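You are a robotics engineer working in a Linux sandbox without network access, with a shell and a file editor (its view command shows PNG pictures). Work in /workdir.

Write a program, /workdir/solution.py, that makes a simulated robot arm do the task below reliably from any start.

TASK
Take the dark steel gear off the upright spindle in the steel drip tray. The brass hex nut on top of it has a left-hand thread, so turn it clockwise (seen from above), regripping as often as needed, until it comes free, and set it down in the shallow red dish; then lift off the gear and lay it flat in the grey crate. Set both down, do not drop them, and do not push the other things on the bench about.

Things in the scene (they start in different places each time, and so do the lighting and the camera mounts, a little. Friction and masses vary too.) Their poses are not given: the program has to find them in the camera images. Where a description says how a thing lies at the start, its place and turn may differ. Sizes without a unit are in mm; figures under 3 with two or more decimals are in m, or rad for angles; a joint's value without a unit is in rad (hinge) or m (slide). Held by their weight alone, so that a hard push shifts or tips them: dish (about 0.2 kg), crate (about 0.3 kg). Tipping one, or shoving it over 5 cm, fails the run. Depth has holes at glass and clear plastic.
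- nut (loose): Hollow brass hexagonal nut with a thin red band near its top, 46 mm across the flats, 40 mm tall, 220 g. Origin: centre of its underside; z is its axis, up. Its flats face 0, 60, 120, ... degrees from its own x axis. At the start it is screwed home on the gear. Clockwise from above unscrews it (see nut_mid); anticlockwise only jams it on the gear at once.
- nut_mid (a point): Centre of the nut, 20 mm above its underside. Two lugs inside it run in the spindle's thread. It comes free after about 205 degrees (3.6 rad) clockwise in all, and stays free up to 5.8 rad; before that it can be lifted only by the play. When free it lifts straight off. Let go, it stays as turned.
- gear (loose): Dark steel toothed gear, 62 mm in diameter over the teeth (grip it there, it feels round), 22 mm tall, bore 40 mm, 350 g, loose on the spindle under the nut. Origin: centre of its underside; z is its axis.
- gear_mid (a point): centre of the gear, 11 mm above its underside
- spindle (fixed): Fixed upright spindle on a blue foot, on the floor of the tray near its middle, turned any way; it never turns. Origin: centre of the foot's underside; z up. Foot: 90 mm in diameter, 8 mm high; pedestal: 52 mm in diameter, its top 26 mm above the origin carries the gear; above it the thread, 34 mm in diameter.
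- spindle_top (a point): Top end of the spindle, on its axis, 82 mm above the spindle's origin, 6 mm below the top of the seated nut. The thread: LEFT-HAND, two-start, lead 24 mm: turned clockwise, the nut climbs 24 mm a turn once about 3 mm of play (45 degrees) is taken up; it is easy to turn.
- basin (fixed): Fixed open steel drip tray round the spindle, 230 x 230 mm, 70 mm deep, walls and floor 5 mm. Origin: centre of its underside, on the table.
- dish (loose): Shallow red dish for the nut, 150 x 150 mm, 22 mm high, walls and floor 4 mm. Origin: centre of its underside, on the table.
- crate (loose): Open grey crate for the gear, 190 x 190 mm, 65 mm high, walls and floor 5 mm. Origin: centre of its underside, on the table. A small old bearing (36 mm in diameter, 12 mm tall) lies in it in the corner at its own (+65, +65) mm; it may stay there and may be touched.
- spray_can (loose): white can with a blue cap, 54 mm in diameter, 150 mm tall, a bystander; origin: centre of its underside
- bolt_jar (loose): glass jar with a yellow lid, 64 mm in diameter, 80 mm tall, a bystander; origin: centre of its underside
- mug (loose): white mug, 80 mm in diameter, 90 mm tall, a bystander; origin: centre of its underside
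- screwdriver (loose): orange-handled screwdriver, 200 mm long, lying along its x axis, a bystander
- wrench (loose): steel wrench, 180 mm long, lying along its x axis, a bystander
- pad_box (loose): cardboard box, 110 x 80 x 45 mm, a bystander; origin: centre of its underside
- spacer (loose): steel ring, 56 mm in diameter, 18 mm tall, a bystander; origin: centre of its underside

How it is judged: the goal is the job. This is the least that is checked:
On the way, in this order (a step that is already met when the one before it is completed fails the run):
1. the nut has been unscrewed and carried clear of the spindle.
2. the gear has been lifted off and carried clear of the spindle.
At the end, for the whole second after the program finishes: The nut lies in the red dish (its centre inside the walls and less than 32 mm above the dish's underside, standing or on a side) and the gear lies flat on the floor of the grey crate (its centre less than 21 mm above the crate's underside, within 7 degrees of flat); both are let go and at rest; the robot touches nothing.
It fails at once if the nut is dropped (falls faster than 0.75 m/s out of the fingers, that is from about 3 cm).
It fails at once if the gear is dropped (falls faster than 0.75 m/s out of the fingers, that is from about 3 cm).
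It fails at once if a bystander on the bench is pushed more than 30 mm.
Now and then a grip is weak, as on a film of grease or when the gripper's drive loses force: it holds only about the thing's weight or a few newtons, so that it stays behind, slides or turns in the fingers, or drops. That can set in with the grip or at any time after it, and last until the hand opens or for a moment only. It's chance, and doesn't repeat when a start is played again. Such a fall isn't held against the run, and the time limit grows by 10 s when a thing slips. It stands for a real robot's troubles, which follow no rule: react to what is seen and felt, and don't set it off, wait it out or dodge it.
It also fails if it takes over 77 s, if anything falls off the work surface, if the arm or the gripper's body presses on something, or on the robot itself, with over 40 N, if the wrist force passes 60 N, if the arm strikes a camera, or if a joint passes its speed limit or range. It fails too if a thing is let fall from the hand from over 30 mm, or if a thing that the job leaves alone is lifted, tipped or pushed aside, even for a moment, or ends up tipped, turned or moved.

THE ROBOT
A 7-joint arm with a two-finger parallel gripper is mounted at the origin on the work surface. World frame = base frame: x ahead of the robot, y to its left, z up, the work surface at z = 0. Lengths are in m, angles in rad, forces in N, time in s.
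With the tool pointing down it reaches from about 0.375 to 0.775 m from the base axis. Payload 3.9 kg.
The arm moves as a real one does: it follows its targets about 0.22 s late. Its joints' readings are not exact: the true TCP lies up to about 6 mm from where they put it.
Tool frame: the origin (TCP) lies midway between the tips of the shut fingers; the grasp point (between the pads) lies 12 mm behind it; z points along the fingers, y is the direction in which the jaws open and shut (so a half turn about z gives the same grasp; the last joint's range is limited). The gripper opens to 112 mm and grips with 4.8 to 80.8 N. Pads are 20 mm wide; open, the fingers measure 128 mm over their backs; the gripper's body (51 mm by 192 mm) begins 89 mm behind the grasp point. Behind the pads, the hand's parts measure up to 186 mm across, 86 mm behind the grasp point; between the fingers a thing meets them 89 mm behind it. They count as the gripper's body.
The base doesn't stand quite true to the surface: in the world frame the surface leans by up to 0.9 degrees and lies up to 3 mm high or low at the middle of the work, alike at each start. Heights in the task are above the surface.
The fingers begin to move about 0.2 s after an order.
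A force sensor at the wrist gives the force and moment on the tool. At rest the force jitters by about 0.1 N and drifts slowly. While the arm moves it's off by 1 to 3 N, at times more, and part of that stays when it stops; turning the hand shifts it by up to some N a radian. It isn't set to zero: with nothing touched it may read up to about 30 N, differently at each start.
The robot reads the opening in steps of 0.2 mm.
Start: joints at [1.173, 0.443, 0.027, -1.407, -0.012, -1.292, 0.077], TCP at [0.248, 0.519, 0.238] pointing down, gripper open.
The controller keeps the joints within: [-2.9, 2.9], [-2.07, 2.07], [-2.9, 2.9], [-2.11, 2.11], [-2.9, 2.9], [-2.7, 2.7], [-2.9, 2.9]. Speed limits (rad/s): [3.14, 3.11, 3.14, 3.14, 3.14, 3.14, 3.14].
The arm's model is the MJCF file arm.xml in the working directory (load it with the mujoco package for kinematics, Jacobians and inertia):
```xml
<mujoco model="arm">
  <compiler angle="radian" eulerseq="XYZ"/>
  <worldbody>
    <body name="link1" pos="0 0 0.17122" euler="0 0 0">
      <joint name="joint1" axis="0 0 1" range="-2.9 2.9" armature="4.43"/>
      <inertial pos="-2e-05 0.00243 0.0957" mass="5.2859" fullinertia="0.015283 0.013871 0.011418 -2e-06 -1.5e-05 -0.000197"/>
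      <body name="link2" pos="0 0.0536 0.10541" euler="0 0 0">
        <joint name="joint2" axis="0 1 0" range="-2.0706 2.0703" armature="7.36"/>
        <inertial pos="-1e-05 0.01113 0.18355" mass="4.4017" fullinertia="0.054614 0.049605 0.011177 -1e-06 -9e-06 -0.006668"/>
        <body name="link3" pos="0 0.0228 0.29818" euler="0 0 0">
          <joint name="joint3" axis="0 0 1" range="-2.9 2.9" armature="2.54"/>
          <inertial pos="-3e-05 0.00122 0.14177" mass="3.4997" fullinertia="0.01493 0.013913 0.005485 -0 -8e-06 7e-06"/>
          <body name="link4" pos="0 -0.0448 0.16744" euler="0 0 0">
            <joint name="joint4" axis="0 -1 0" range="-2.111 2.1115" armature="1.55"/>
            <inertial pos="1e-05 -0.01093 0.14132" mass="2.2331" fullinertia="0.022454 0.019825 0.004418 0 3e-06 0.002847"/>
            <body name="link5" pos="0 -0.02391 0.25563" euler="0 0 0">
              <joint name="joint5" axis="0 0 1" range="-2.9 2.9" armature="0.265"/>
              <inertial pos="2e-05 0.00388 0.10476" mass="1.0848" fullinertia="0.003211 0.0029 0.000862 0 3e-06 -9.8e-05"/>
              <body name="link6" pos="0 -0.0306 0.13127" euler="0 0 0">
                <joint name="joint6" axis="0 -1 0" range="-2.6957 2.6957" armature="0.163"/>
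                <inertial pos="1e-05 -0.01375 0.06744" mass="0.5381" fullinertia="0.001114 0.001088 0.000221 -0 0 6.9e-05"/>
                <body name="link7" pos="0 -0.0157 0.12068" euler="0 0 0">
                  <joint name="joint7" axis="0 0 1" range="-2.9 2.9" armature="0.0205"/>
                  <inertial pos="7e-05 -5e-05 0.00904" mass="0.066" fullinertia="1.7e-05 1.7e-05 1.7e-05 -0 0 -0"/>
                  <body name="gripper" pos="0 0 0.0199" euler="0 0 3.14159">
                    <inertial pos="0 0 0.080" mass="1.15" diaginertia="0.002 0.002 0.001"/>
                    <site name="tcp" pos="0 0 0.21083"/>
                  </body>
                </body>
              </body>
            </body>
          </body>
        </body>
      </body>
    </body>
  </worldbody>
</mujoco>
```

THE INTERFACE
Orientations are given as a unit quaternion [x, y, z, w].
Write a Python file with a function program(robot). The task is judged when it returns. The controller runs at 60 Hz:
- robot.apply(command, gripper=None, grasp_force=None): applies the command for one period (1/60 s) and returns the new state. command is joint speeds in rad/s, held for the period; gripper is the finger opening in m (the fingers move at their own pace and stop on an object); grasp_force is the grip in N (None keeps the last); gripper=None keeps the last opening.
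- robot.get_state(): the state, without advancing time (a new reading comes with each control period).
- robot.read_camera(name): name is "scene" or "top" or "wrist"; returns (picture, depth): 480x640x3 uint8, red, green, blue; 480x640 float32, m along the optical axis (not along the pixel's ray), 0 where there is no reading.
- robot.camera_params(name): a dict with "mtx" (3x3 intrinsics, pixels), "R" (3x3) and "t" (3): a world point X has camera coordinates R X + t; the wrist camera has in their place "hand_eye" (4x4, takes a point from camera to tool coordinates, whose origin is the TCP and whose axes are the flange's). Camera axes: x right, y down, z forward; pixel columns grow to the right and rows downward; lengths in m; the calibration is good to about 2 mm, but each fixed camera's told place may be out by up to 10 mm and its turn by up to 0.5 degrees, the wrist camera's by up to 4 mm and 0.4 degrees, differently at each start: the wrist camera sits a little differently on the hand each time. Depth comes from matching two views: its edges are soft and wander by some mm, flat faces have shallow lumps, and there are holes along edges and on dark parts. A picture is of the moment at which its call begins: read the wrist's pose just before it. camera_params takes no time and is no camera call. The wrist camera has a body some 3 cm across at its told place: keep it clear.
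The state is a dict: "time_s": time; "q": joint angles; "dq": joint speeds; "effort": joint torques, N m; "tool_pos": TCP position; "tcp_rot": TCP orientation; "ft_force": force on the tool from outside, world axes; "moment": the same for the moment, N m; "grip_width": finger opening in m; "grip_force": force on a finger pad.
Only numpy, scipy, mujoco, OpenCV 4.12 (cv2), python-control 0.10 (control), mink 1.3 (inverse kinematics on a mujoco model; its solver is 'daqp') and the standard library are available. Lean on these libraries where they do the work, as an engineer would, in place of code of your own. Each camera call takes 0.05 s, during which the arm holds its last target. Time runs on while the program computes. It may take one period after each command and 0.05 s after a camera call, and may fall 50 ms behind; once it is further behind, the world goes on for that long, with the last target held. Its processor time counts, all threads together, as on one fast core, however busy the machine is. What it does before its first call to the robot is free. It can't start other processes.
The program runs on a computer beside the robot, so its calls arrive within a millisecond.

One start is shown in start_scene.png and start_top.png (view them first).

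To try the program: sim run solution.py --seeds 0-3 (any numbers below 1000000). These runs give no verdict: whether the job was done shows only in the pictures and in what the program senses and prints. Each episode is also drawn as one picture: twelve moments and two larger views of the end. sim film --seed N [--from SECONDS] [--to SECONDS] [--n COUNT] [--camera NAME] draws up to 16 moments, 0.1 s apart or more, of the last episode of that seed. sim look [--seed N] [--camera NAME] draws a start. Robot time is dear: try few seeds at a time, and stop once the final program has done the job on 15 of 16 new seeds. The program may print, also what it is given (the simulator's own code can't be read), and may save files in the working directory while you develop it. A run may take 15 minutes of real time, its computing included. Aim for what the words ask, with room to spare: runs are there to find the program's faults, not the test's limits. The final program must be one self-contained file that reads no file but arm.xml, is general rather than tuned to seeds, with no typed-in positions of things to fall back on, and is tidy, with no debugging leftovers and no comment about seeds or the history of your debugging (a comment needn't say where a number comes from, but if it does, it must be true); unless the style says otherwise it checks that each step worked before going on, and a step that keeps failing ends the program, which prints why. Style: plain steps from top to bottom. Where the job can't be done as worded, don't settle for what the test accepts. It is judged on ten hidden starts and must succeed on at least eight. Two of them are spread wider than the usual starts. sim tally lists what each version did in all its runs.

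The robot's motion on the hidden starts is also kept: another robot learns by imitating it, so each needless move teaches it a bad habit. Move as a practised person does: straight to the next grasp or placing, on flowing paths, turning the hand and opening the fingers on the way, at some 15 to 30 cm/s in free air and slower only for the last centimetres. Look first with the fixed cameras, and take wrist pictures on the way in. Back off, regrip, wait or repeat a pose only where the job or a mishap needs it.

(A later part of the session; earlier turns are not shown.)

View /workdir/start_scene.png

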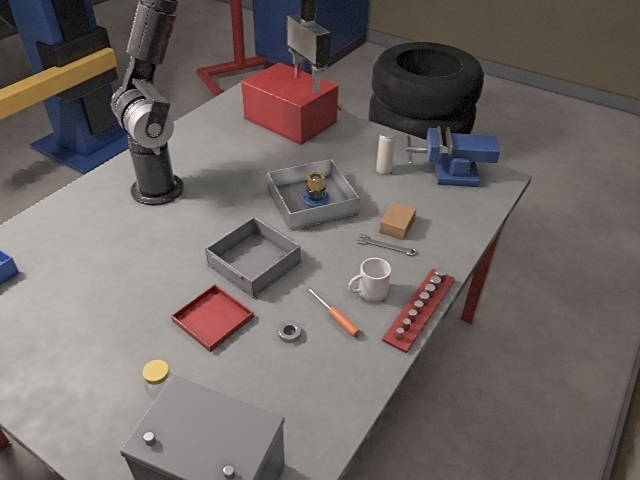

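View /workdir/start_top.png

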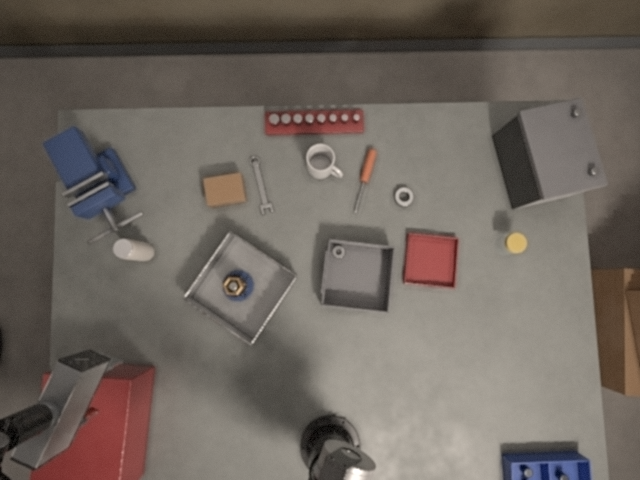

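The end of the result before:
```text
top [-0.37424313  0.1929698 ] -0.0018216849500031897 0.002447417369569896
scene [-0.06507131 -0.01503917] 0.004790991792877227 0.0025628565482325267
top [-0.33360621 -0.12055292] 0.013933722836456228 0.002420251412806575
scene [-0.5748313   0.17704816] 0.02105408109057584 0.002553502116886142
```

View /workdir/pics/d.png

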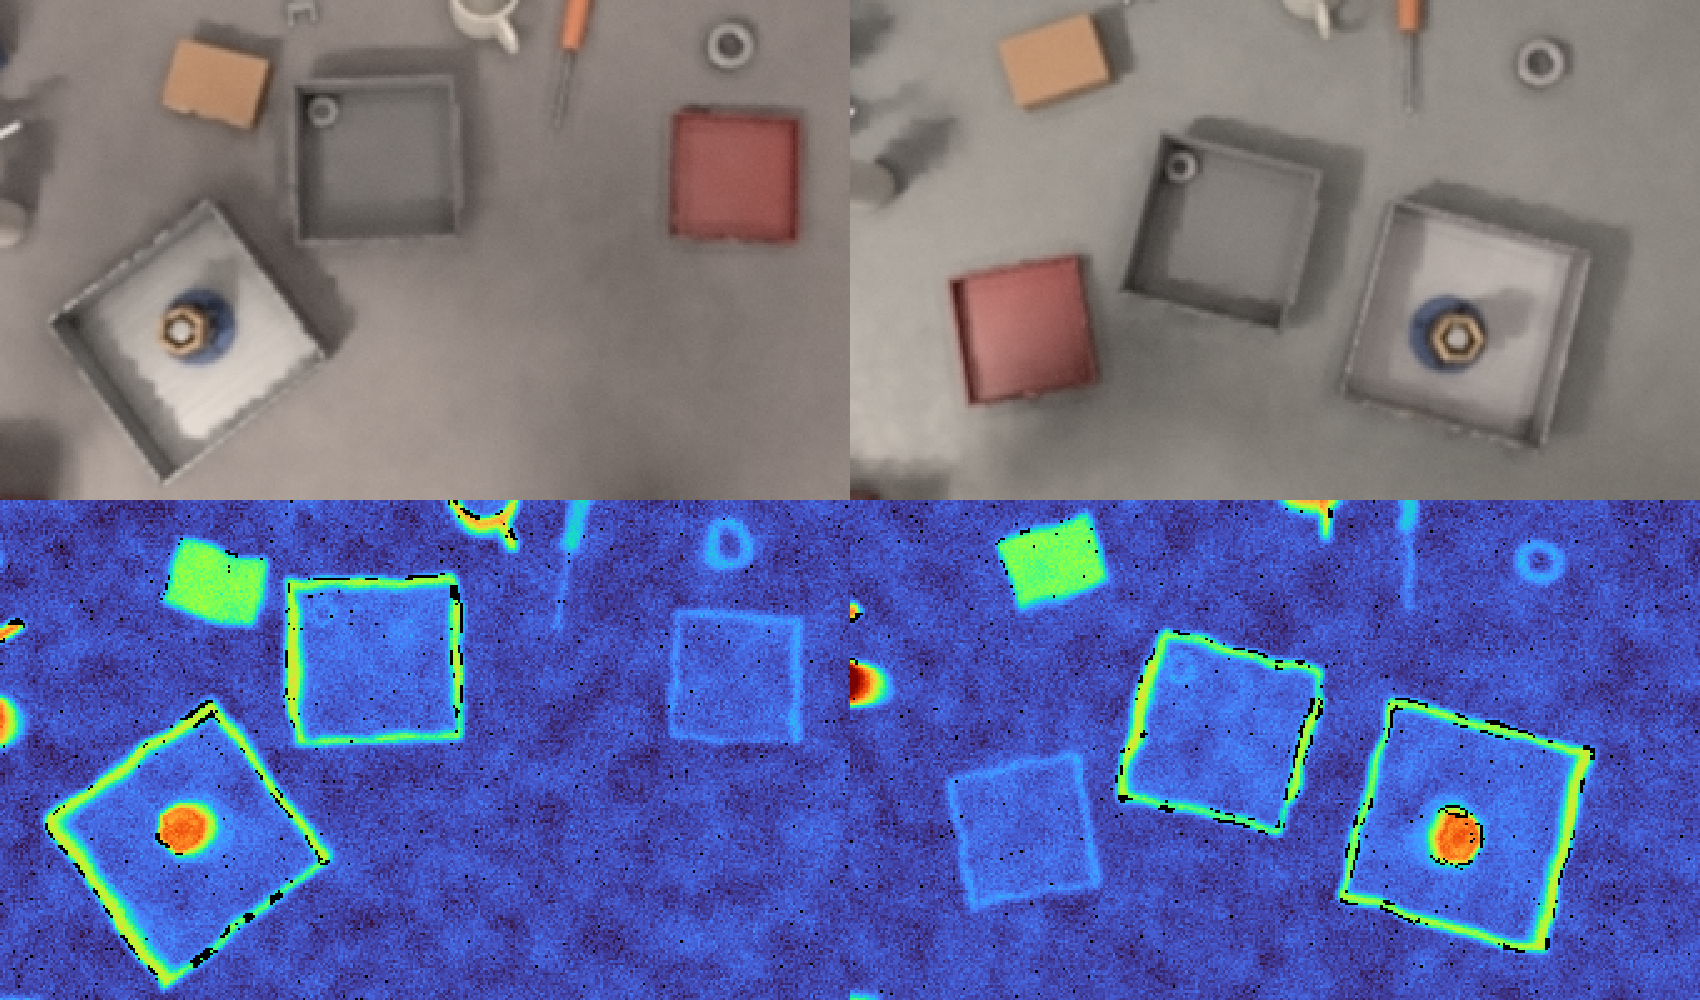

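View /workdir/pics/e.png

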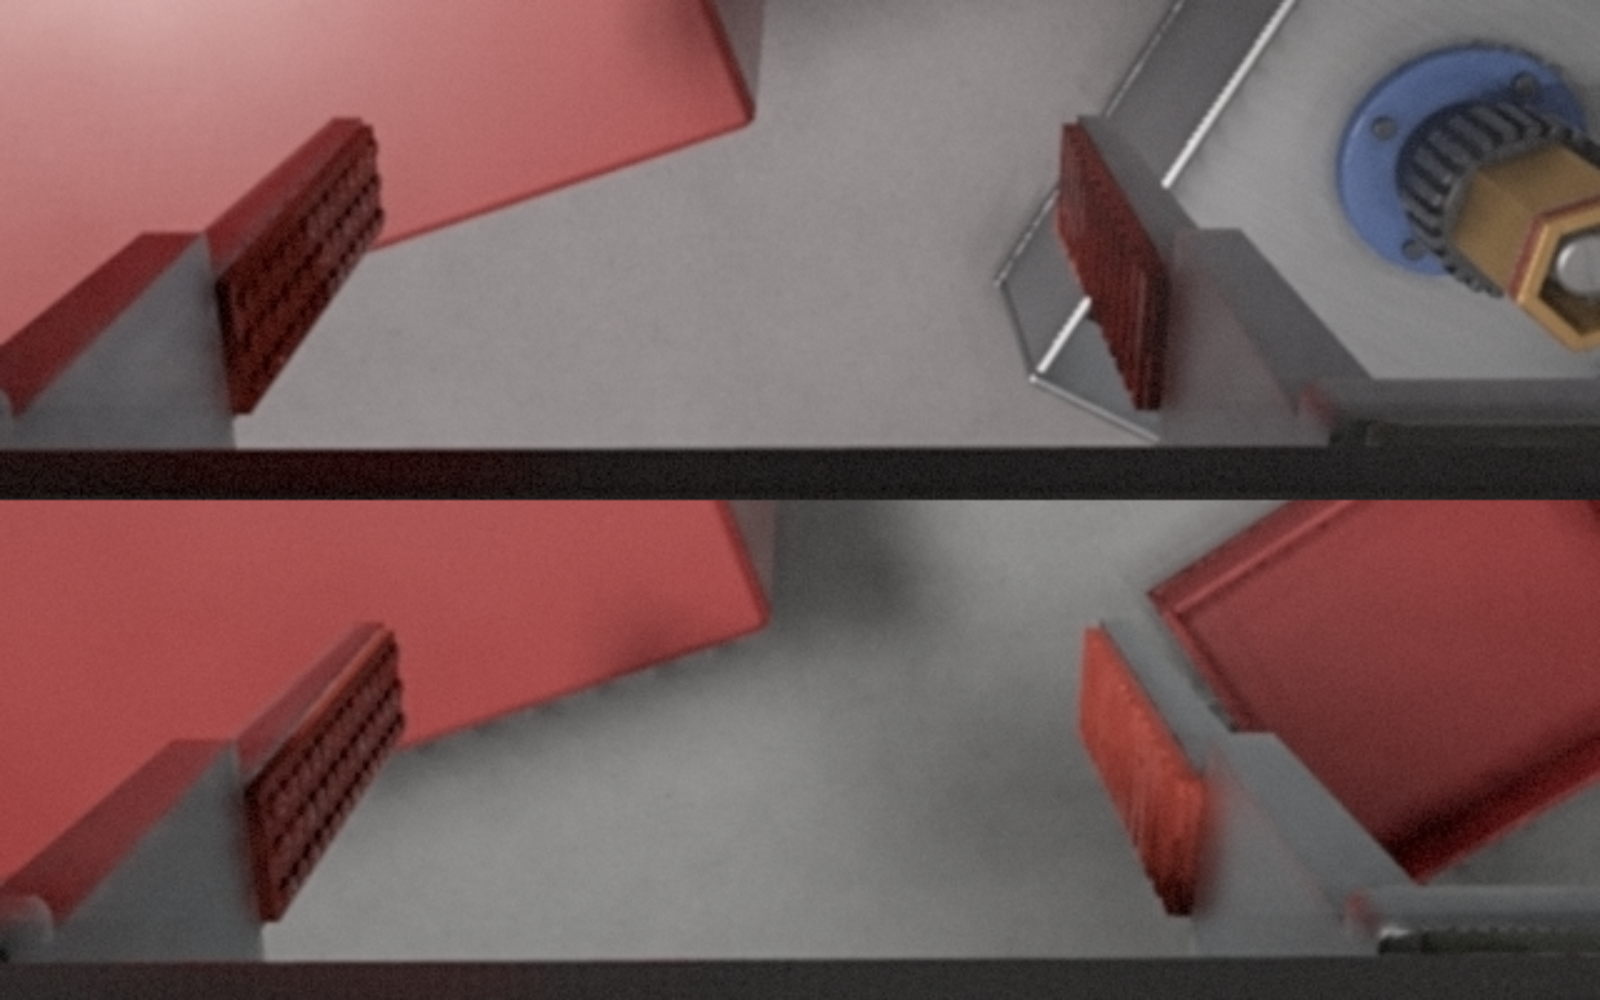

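```bash
cd /workdir; cat > base.py <<'E'
import cv2
import mink
import mujoco
import numpy as np
from scipy.spatial.transform import Rotation

cv2.setNumThreads(1)
DT = 1 / 60

class Failure(Exception):
    pass

def wrap(angle, period=2 * np.pi):
    return (angle + period / 2) % period - period / 2

class View:
    def __init__(self, rgb, depth, mtx, rot, eye):
        self.rgb, self.depth, self.mtx, self.rot, self.eye = rgb, depth, mtx, rot, eye
    def rays(self, u, v):
        k = self.mtx
        return np.stack([(u - k[0, 2]) / k[0, 0], (v - k[1, 2]) / k[1, 1], np.ones(np.shape(u))], -1) @ self.rot.T
    def cloud(self, step=1):
        v, u = np.nonzero(self.depth[::step, ::step])
        u, v = u * step, v * step
        return self.eye + self.rays(u, v) * self.depth[v, u, None], self.rgb[v, u]

def fixed_view(robot,name):
    p=robot.camera_params(name); rgb,d=robot.read_camera(name)
    return View(rgb,d,p['mtx'],p['R'].T,-p['R'].T@p['t'])

def rough_nut(view):
    P,c=view.cloud()
    hsv=cv2.cvtColor(c[None],cv2.COLOR_RGB2HSV)[0]
    m=(P[:,0]>.25)&(P[:,0]<.8)&(abs(P[:,1])<.55)&(P[:,2]>-.03)&(P[:,2]<.05)
    z0=np.median(P[m,2])
    b=P[m&(hsv[:,0]>100)&(hsv[:,0]<125)&(hsv[:,1]>70)&(np.hypot(P[:,0],P[:,1])<.72)]
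    c=np.median(b,0)
    n=P[(np.hypot(*(P[:,:2]-c[:2]).T)<.06)&(P[:,2]>z0+.075)]
    return np.r_[n[:,:2].mean(0),.093]

def polar(p, roll):
    return np.array([np.arctan2(p[1], p[0]), np.hypot(p[0], p[1]), p[2], roll])

class Arm:
    def __init__(self):
        model = mujoco.MjModel.from_xml_path("arm.xml")
        self.config = mink.Configuration(model)
        self.tool = mink.FrameTask("tcp", "site", position_cost=1.0, orientation_cost=0.3)
        self.posture = mink.PostureTask(model, cost=[0, 0, 0.02, 0, 0, 0, 0])
        self.posture.set_target(np.zeros(7))
        self.limits = [mink.ConfigurationLimit(model, min_distance_from_limits=0.03),
                       mink.VelocityLimit(model, {f"joint{i}": 2.5 for i in range(1, 8)})]
        self.strokes = []
        self.clock = 0.0
        self.opening = None; self.grip=None
    def connect(self, robot):
        self.robot = robot
        self.state = robot.get_state()
        self.config.update(self.state["q"])
        x = Rotation.from_quat(self.state["tcp_rot"]).as_matrix()[:, 0]
        self.goal = polar(self.state["tool_pos"], 0)
        self.goal[3] = wrap(self.goal[0] - np.arctan2(x[1], x[0]))
    def stroke(self, goal, duration, delay=0):
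        self.strokes.append((self.clock + delay, duration, goal - self.goal))
        self.goal = np.array(goal)
    def target(self):
        pose = self.goal.copy()
        for start, duration, step in self.strokes:
            s = np.clip((self.clock - start) / duration, 0, 1)
            pose -= step * (1 - s**3 * (10 - 15 * s + 6 * s * s))
        return pose
    def tick(self):
        self.clock += DT
        self.strokes = [s for s in self.strokes if s[0] + s[1] > self.clock]
        az, r, z, roll = self.target()
        rot = mink.SO3.from_z_radians(az - roll) @ mink.SO3.from_x_radians(np.pi)
        self.tool.set_target(mink.SE3.from_rotation_and_translation(rot, np.array([r * np.cos(az), r * np.sin(az), z])))
        dq = mink.solve_ik(self.config, [self.tool, self.posture], DT, "daqp", damping=1e-6, limits=self.limits)
        self.config.integrate_inplace(dq, DT)
        self.state = self.robot.apply(dq, self.opening, self.grip)
    def run(self, t):
        for _ in range(round(t/DT)): self.tick()
E
cat > logtail.py <<'E'

import pickle as _pk, time as _tm
_prog = program
class _Log:
    def __init__(s, r): s.r=r; s.L=[]; s.C=[]; s.last=None
    def get_state(s): return s.r.get_state()
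    def camera_params(s,n): return s.r.camera_params(n)
    def apply(s,c,gripper=None,grasp_force=None):
        st=s.r.apply(c,gripper,grasp_force); s.L.append((np.array(c),gripper,grasp_force,st)); return st
    def read_camera(s,n):
        st=s.r.get_state(); o=s.r.read_camera(n); s.C.append((n,st,s.r.camera_params(n),o)); return o
def program(robot):
    l=_Log(robot)
    try: _prog(l)
    finally:
        f='data/r_%d.pkl'%int(_tm.time()*1000); print('log',f, 't_end', round(robot.get_state()['time_s'],2))
        _pk.dump((l.L,l.C),open(f,'wb'))
E
cat > t1.py <<'E'
def program(robot):
    arm=Arm(); arm.connect(robot)
    n=rough_nut(fixed_view(robot,'top')); fixed_view(robot,'scene'); print(n)
    arm.opening=.08
    arm.stroke(polar(n+[0,0,.1],-1.9),2.6)
    arm.run(1.8); robot.read_camera('wrist'); arm.run(.4); robot.read_camera('wrist')
    arm.stroke(polar(n+[0,0,.025],-1.9),1.2)
    for i in range(4):
        arm.run(.5); robot.read_camera('wrist')
    print(arm.state['q']-arm.config.q, arm.state['tool_pos']-n)
E
cat base.py t1.py logtail.py > dev.py; sim run dev.py --seeds 2-5
```

```text
seed 2: ran (5.95 s, 0.05 s of it while the program computed)
  peaks (forces smoothed over 0.04 s; joint_speed as a share of its limit): {'wrist_N': 1.6, 'joint_speed': 0.43}
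  printed:
    [ 0.62840428 -0.10745884  0.093     ]
    [-7.49931158e-06 -6.54117046e-04 -8.48929114e-04  7.32003672e-04
      2.42466225e-04 -6.88874886e-06 -2.72899587e-06] [ 0.00035243 -0.0004763   0.02572117]
    log data/r_1799221766725.pkl t_end 4.65
seed 3: ran (5.95 s, 0.05 s of it while the program computed)
  peaks (forces smoothed over 0.04 s; joint_speed as a share of its limit): {'wrist_N': 0.79, 'joint_speed': 0.42}
  printed:
    [0.44729633 0.23542714 0.093     ]
    [-6.64885322e-06 -6.56276741e-04 -2.22306757e-04  7.34198793e-04
      3.70115218e-04  3.76292134e-06 -1.00328842e-05] [0.00043066 0.00025217 0.02555609]
    log data/r_1799221765516.pkl t_end 4.65
seed 4: stopped at 0.15 s: the program stopped with an error, or used up its computing time (0.15 s, 0.05 s of it while the program computed)
  peaks (forces smoothed over 0.04 s; joint_speed as a share of its limit): {'wrist_N': 0.03, 'joint_speed': 0.0}
  printed:
    numpy/_core/fromnumeric.py:3860: RuntimeWarning: Mean of empty slice.
      return _methods._mean(a, axis=axis, dtype=dtype,
    numpy/_core/_methods.py:136: RuntimeWarning: invalid value encountered in divide
      ret = um.true_divide(
    /workdir/dev.py:39: RuntimeWarning: Mean of empty slice.
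      return np.r_[n[:,:2].mean(0),.093]
    Traceback (most recent call last):
      File "/workdir/dev.py", line 106, in program
        try: _prog(l)
             ~~~~~^^^
      File "/workdir/dev.py", line 88, in program
        arm.run(1.8); robot.read_camera('wrist'); arm.run(.4); robot.read_camera('wrist')
        ~~~~~~~^^^^^
      File "/workdir/dev.py", line 82, in run
        for _ in range(round(t/DT)): self.tick()
                                     ~~~~~~~~~^^
      File "/workdir/dev.py", line 80, in tick
        self.state = self.robot.apply(dq, self.opening, self.grip)
                     ~~~~~~~~~~~~~~~~^^^^^^^^^^^^^^^^^^^^^^^^^^^^^
      File "/workdir/dev.py", line 101, in apply
        st=s.r.apply(c,gripper,grasp_force); s.L.append((np.array(c),gripper,grasp_force,st)); return st
    ValueError: expected 7 finite numbers
    [  nan   nan 0.093]
    log data/r_1799221760253.pkl t_end 0.15
seed 5: ran (5.9 s)
  peaks (forces smoothed over 0.04 s; joint_speed as a share of its limit): {'wrist_N': 1.84, 'joint_speed': 0.43}
  printed:
    [ 0.53634239 -0.22785381  0.093     ]
    [-3.09521441e-05 -6.49657553e-04  3.73808596e-05  7.35033332e-04
      4.19648102e-04 -5.43940652e-05 -2.17451398e-06] [ 4.97135634e-04 -3.58593683e-05  2.56027177e-02]
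    log data/r_1799221765171.pkl t_end 4.6
seed 2 drawn, picture: /workdir/pics/film_6_2.png
seed 3 drawn, picture: /workdir/pics/film_6_3.png
seed 5 drawn, picture: /workdir/pics/film_6_5.png
4 run
```

```bash
cd /workdir; cat > p2.py <<'E'
import cv2,numpy as np,pickle,glob
rows=[]
for f in sorted(glob.glob('data/r_*'))[1:]:
    L,C=pickle.load(open(f,'rb'))
    W=[c for c in C if c[0]=='wrist']
    r=[W[i][3][0][...,::-1] for i in (0,3,5)]
    dep=W[3][3][1];c=cv2.applyColorMap(np.clip((dep-.15)/.3*255,0,255).astype(np.uint8),cv2.COLORMAP_TURBO);c[dep==0]=0
    rows.append(np.hstack([x[100:400,80:560] for x in r+[c]]))
    print([ (round(w[1]['time_s'],2),w[1]['tool_pos'].round(3)) for w in W])
cv2.imwrite('pics/d.png',np.vstack(rows))
q=L[0][3]['q'].copy()
for i,(c,g,gf,s) in enumerate(L):
    q=q+c/60
    if i<30 or i%6==0 or 105<i<118: print(round(s['time_s'],3),c[[0,6]].round(2),s['dq'][[0,6]].round(2),(q-s['q'])[[0,1,6]].round(3),s['ft_force'].round(1),s['moment'].round(2),s['grip_width'])
E
python p2.py; python -c "import matplotlib"
```

View /workdir/pics/d.png

```text
[(1.9, array([0.582, 0.041, 0.211])), (2.35, array([ 0.567, -0.147,  0.202])), (2.9, array([ 0.539, -0.225,  0.186])), (3.45, array([ 0.537, -0.229,  0.137])), (4.0, array([ 0.537, -0.228,  0.119])), (4.55, array([ 0.537, -0.228,  0.119]))]
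[(1.95, array([0.409, 0.335, 0.206])), (2.4, array([0.438, 0.269, 0.197])), (2.95, array([0.448, 0.238, 0.186])), (3.5, array([0.448, 0.236, 0.137])), (4.05, array([0.448, 0.236, 0.119])), (4.6, array([0.448, 0.236, 0.119]))]
[(1.95, array([0.602, 0.142, 0.209])), (2.4, array([ 0.631, -0.027,  0.199])), (2.95, array([ 0.632, -0.104,  0.188])), (3.5, array([ 0.629, -0.108,  0.137])), (4.05, array([ 0.629, -0.108,  0.119])), (4.6, array([ 0.629, -0.108,  0.119]))]
0.167 [ 1.11 -0.58] [ 0. -0.] [ 0.018  0.004 -0.01 ] [ -0.5  -4.4 -17.4] [ 0.17  0.22 -0.07] 0.11205
0.183 [-0.   -0.01] [0. 0.] [ 0.018  0.004 -0.01 ] [ -0.5  -4.6 -17.2] [ 0.17  0.22 -0.07] 0.11205
0.2 [-0.   -0.01] [0. 0.] [ 0.018  0.004 -0.01 ] [ -0.6  -4.6 -17.6] [ 0.17  0.22 -0.07] 0.11205
0.217 [-0.01 -0.01] [0. 0.] [ 0.018  0.004 -0.01 ] [ -0.5  -4.3 -17.3] [ 0.17  0.23 -0.06] 0.11205
0.233 [-0.01 -0.02] [0.01 0.  ] [ 0.018  0.004 -0.01 ] [ -0.9  -4.5 -17.8] [ 0.16  0.25 -0.06] 0.11205
0.25 [-0.02 -0.03] [ 0.03 -0.03] [ 0.017  0.004 -0.011] [ -0.5  -4.5 -17.6] [ 0.19  0.24 -0.08] 0.11205
0.267 [-0.02 -0.04] [ 0.05 -0.05] [ 0.016  0.004 -0.011] [ -0.6  -4.6 -17.4] [ 0.18  0.25 -0.06] 0.11205
0.283 [-0.03 -0.05] [ 0.06 -0.05] [ 0.015  0.004 -0.011] [ -0.5  -4.4 -17.6] [ 0.18  0.22 -0.06] 0.11205
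0.3 [-0.04 -0.06] [ 0.06 -0.05] [ 0.013  0.004 -0.011] [ -0.5  -4.5 -17.5] [ 0.17  0.22 -0.06] 0.11205
0.317 [-0.05 -0.07] [ 0.06 -0.05] [ 0.011  0.005 -0.011] [ -0.6  -4.3 -17.6] [ 0.18  0.22 -0.06] 0.11205
0.333 [-0.06 -0.09] [ 0.06 -0.05] [ 0.009  0.005 -0.012] [ -0.5  -4.5 -17.6] [ 0.17  0.23 -0.06] 0.11205
0.35 [-0.07 -0.1 ] [ 0.06 -0.05] [ 0.007  0.005 -0.013] [ -0.6  -4.6 -17.5] [ 0.17  0.23 -0.07] 0.11205
0.367 [-0.08 -0.12] [ 0.05 -0.05] [ 0.005  0.005 -0.014] [ -0.8  -4.6 -17.4] [ 0.17  0.23 -0.06] 0.11155199999999998
0.383 [-0.09 -0.14] [ 0.05 -0.05] [ 0.002  0.005 -0.015] [ -0.7  -4.6 -17.4] [ 0.17  0.23 -0.06] 0.11055599999999999
0.4 [-0.11 -0.16] [ 0.04 -0.06] [-0.     0.005 -0.017] [ -0.5  -4.5 -17.4] [ 0.17  0.22 -0.06] 0.10931099999999999
0.417 [-0.12 -0.18] [ 0.03 -0.06] [-0.003  0.006 -0.019] [ -0.4  -4.4 -17.6] [ 0.16  0.23 -0.06] 0.107817
0.433 [-0.13 -0.2 ] [ 0.02 -0.07] [-0.006  0.006 -0.021] [ -0.7  -4.6 -17.6] [ 0.16  0.23 -0.06] 0.10607399999999999
0.45 [-0.15 -0.22] [ 0.01 -0.07] [-0.008  0.006 -0.024] [ -0.5  -4.4 -17.6] [ 0.17  0.24 -0.06] 0.104331
0.467 [-0.16 -0.24] [ 0.   -0.08] [-0.011  0.007 -0.026] [ -0.4  -4.4 -17.5] [ 0.18  0.25 -0.06] 0.102588
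0.483 [-0.18 -0.26] [-0.   -0.09] [-0.014  0.007 -0.029] [ -0.3  -4.4 -17.5] [ 0.16  0.22 -0.06] 0.10059599999999999
0.5 [-0.2  -0.29] [ 0.  -0.1] [-0.017  0.007 -0.033] [ -0.3  -4.7 -17.5] [ 0.15  0.2  -0.07] 0.098604
0.517 [-0.21 -0.31] [ 0.   -0.11] [-0.021  0.008 -0.036] [ -0.5  -4.7 -17.6] [ 0.16  0.23 -0.07] 0.09661199999999999
0.533 [-0.23 -0.34] [-0.   -0.13] [-0.025  0.008 -0.039] [ -0.3  -4.6 -17.2] [ 0.16  0.22 -0.07] 0.09462
0.55 [-0.25 -0.36] [-0.   -0.14] [-0.029  0.009 -0.043] [ -0.3  -4.6 -17.1] [ 0.15  0.22 -0.07] 0.09237899999999999
0.567 [-0.26 -0.39] [-0.02 -0.15] [-0.033  0.009 -0.047] [ -1.1  -4.1 -17.3] [ 0.19  0.29 -0.06] 0.090387
0.583 [-0.28 -0.41] [-0.04 -0.17] [-0.037  0.01  -0.051] [ -1.1  -4.2 -16.8] [ 0.18  0.3  -0.06] 0.08839499999999999
0.6 [-0.3  -0.44] [-0.06 -0.19] [-0.041  0.01  -0.056] [ -1.4  -4.1 -17.4] [ 0.19  0.3  -0.06] 0.086154
0.617 [-0.32 -0.46] [-0.09 -0.2 ] [-0.045  0.01  -0.06 ] [ -1.6  -3.8 -17.4] [ 0.19  0.32 -0.06] 0.084411
0.633 [-0.33 -0.49] [-0.11 -0.22] [-0.049  0.011 -0.065] [ -1.7  -3.5 -17.2] [ 0.2   0.32 -0.07] 0.08316599999999999
0.65 [-0.35 -0.52] [-0.14 -0.24] [-0.053  0.011 -0.07 ] [ -1.8  -3.7 -17.2] [ 0.2   0.31 -0.07] 0.08216999999999999
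0.667 [-0.37 -0.54] [-0.16 -0.26] [-0.057  0.011 -0.074] [ -1.3  -3.5 -17.3] [ 0.2   0.31 -0.07] 0.081423
0.767 [-0.48 -0.71] [-0.27 -0.39] [-0.078  0.012 -0.106] [ -1.   -4.8 -17.8] [ 0.2   0.27 -0.06] 0.080178
0.867 [-0.59 -0.86] [-0.37 -0.54] [-0.101  0.015 -0.139] [ -0.6  -4.6 -17.2] [ 0.2   0.29 -0.06] 0.079929
0.967 [-0.69 -1.01] [-0.47 -0.69] [-0.124  0.017 -0.172] [ -1.5  -3.9 -16. ] [ 0.2   0.29 -0.07] 0.079929
1.067 [-0.78 -1.14] [-0.57 -0.84] [-0.146  0.02  -0.204] [ -1.   -4.5 -16.7] [ 0.2   0.28 -0.07] 0.079929
1.167 [-0.85 -1.24] [-0.67 -0.98] [-0.166  0.023 -0.232] [ -1.3  -4.3 -17.1] [ 0.2   0.27 -0.07] 0.079929
1.267 [-0.9  -1.32] [-0.76 -1.11] [-0.182  0.025 -0.256] [ -2.   -4.5 -17.2] [ 0.19  0.27 -0.06] 0.079929
1.367 [-0.93 -1.36] [-0.82 -1.21] [-0.195  0.026 -0.274] [ -1.   -4.4 -18.9] [ 0.19  0.25 -0.06] 0.079929
1.467 [-0.94 -1.37] [-0.88 -1.28] [-0.203  0.027 -0.287] [  0.2  -3.4 -18.6] [ 0.17  0.24 -0.07] 0.079929
1.567 [-0.92 -1.36] [-0.91 -1.33] [-0.206  0.028 -0.292] [ -0.7  -3.1 -17.4] [ 0.14  0.21 -0.07] 0.079929
1.667 [-0.89 -1.31] [-0.92 -1.34] [-0.205  0.028 -0.291] [ -0.8  -3.5 -18. ] [ 0.13  0.2  -0.07] 0.079929
1.767 [-0.83 -1.22] [-0.91 -1.33] [-0.199  0.027 -0.283] [  0.8  -5.  -18. ] [ 0.09  0.21 -0.06] 0.079929
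1.867 [-0.76 -1.12] [-0.88 -1.28] [-0.189  0.026 -0.269] [  0.4  -4.8 -17.4] [ 0.06  0.19 -0.06] 0.079929
1.933 [-0.7  -1.03] [-0.85 -1.23] [-0.18   0.025 -0.256] [ -1.5  -4.7 -17.5] [ 0.04  0.2  -0.06] 0.079929
1.95 [-0.69 -1.01] [-0.84 -1.22] [-0.177  0.024 -0.252] [ -1.3  -4.4 -17.3] [ 0.04  0.21 -0.06] 0.079929
2.017 [-0.67 -0.99] [-0.78 -1.09] [-0.134  0.019 -0.19 ] [ -0.8  -4.4 -17.6] [-0.04  0.18 -0.07] 0.079929
2.033 [-0.66 -0.96] [-0.74 -1.02] [-0.132  0.019 -0.189] [  0.3  -5.4 -17.5] [-0.09  0.18 -0.06] 0.079929
2.05 [-0.64 -0.94] [-0.7  -0.96] [-0.131  0.018 -0.188] [  0.8  -6.7 -17.3] [-0.12  0.18 -0.07] 0.079929
2.067 [-0.62 -0.91] [-0.66 -0.93] [-0.13   0.018 -0.187] [  1.   -6.4 -18.3] [-0.1   0.19 -0.07] 0.079929
2.083 [-0.61 -0.89] [-0.63 -0.91] [-0.129  0.018 -0.187] [  0.5  -5.5 -17.7] [-0.07  0.21 -0.07] 0.079929
2.1 [-0.59 -0.86] [-0.61 -0.89] [-0.129  0.018 -0.186] [  0.5  -5.2 -17.9] [-0.05  0.22 -0.06] 0.079929
2.117 [-0.57 -0.84] [-0.59 -0.88] [-0.129  0.018 -0.185] [ -0.   -4.4 -18.1] [-0.01  0.23 -0.07] 0.079929
2.133 [-0.55 -0.81] [-0.58 -0.87] [-0.128  0.018 -0.184] [ -0.2  -4.  -17.7] [ 0.03  0.24 -0.07] 0.079929
2.15 [-0.54 -0.79] [-0.57 -0.86] [-0.127  0.018 -0.183] [ -0.4  -4.7 -17.8] [ 0.03  0.23 -0.07] 0.079929
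2.167 [-0.52 -0.76] [-0.57 -0.86] [-0.127  0.018 -0.181] [ -0.6  -3.9 -17.2] [ 0.03  0.24 -0.07] 0.079929
2.217 [-0.46 -0.68] [-0.56 -0.84] [-0.122  0.018 -0.174] [ -0.1  -3.8 -18. ] [ 0.03  0.23 -0.07] 0.079929
2.317 [-0.35 -0.52] [-0.53 -0.76] [-0.107  0.016 -0.152] [  0.1  -4.6 -17.7] [-0.01  0.24 -0.06] 0.079929
2.467 [-0.25 -0.36] [-0.4  -0.56] [-0.066  0.01  -0.092] [ -0.5  -5.6 -17.8] [-0.07  0.25 -0.06] 0.079929
2.567 [-0.15 -0.22] [-0.27 -0.4 ] [-0.052  0.009 -0.073] [ -0.4  -5.2 -16.9] [-0.04  0.25 -0.07] 0.079929
2.667 [-0.07 -0.1 ] [-0.21 -0.3 ] [-0.038  0.009 -0.053] [ -1.   -4.7 -17.6] [-0.03  0.26 -0.06] 0.079929
2.767 [-0.02 -0.03] [-0.15 -0.21] [-0.024  0.01  -0.032] [ -0.6  -4.1 -17.9] [-0.03  0.28 -0.06] 0.079929
2.867 [ 0. -0.] [-0.09 -0.12] [-0.012  0.012 -0.016] [ -1.   -4.6 -17.2] [-0.03  0.28 -0.06] 0.079929
3.017 [ 0. -0.] [-0.03 -0.04] [-0.004  0.012 -0.005] [ -0.3  -4.7 -17.4] [-0.01  0.26 -0.07] 0.079929
3.117 [-0.  0.] [-0.01 -0.02] [-0.002  0.016 -0.002] [ -0.3  -4.3 -17.2] [ 0.01  0.27 -0.06] 0.079929
3.217 [-0.  0.] [-0.01 -0.01] [-0.001  0.019 -0.001] [ -0.5  -5.  -17.2] [ 0.    0.26 -0.07] 0.079929
3.317 [-0.  0.] [-0. -0.] [-0.001  0.02  -0.   ] [ -0.2  -4.8 -17.1] [ 0.01  0.26 -0.06] 0.079929
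3.417 [-0.  0.] [-0. -0.] [-0.     0.018 -0.   ] [ -0.4  -4.4 -17.3] [ 0.01  0.26 -0.07] 0.079929
3.567 [-0.  0.] [-0.  0.] [-0.    0.01 -0.  ] [ -0.4  -4.  -17.5] [-0.    0.25 -0.07] 0.079929
3.667 [-0.  0.] [-0.  0.] [-0.     0.007 -0.   ] [ -0.4  -4.8 -17.3] [ 0.    0.27 -0.06] 0.079929
3.767 [-0.  0.] [-0. -0.] [-0.     0.004  0.   ] [ -0.8  -4.1 -17.4] [ 0.01  0.26 -0.07] 0.079929
3.867 [0. 0.] [-0.  0.] [-0.     0.002  0.   ] [ -0.4  -4.5 -17.1] [ 0.01  0.26 -0.07] 0.079929
3.967 [-0. -0.] [0. 0.] [-0.     0.001  0.   ] [ -0.5  -4.4 -17.2] [ 0.01  0.26 -0.07] 0.079929
4.117 [-0. -0.] [ 0. -0.] [-0.     0.001  0.   ] [ -0.4  -4.5 -17.2] [ 0.01  0.27 -0.07] 0.079929
4.217 [0. 0.] [ 0. -0.] [-0.     0.001  0.   ] [ -0.2  -4.2 -17.3] [ 0.01  0.25 -0.07] 0.079929
4.317 [0. 0.] [-0. -0.] [-0.     0.001  0.   ] [ -0.5  -4.2 -17.1] [ 0.    0.26 -0.07] 0.079929
4.417 [0. 0.] [0. 0.] [0.    0.001 0.   ] [ -0.1  -4.5 -16.9] [ 0.01  0.26 -0.07] 0.079929
4.517 [0. 0.] [-0. -0.] [0.    0.001 0.   ] [ -0.3  -4.5 -17.1] [ 0.01  0.25 -0.07] 0.079929
```

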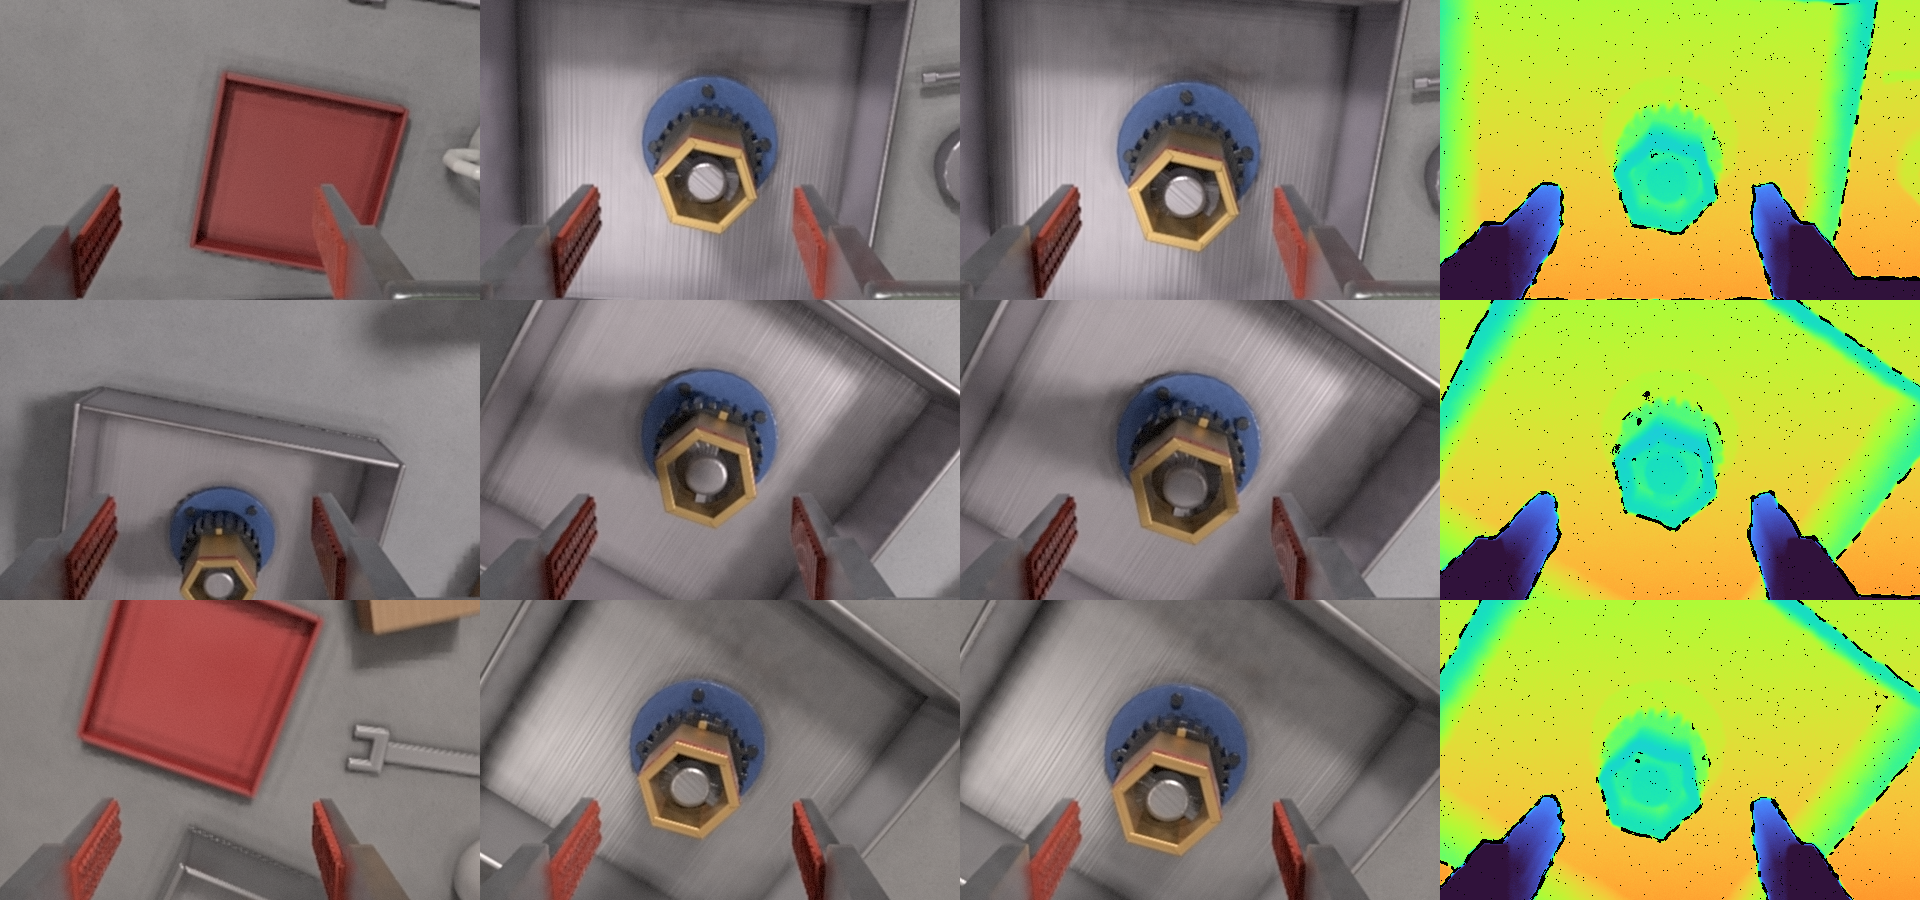

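```bash
cd /workdir; cat > p3.py <<'E'
import cv2,numpy as np,pickle,glob
rows=[]
for f in sorted(glob.glob('data/r_*'))[1:]:
    L,C=pickle.load(open(f,'rb'))
    W=[c for c in C if c[0]=='wrist']
    n,s,p,(rgb,dep)=W[3]
    H=np.linalg.inv(p['hand_eye']);K=p['mtx'];w=s['grip_width']
    im=cv2.resize(rgb[...,::-1],None,fx=4,fy=4,interpolation=cv2.INTER_CUBIC)
    for sg in(-1,1):
        X=np.array([[.01,sg*w/2,0],[-.01,sg*w/2,0],[-.01,sg*w/2,-.04],[.01,sg*w/2,-.04]])
        c=(X@H[:3,:3].T+H[:3,3])@K.T;u=c[:,:2]/c[:,2:]
        cv2.polylines(im,[((u+.5)*4).astype(np.int32)],True,(0,255,0))
    f=rgb.astype(float);red=(f[...,0]-f[...,1])/(f[...,0]+f[...,1]+10)
    r=cv2.resize(cv2.applyColorMap(np.clip(red*500,0,255).astype(np.uint8),cv2.COLORMAP_TURBO),None,fx=4,fy=4,interpolation=0)
    rows.append(np.hstack([im[920:1640,520:1900],r[920:1640,520:1900]]))
cv2.imwrite('pics/d.png',cv2.resize(np.vstack(rows),None,fx=.7,fy=.7))
E
python p3.py
```

View /workdir/pics/d.png

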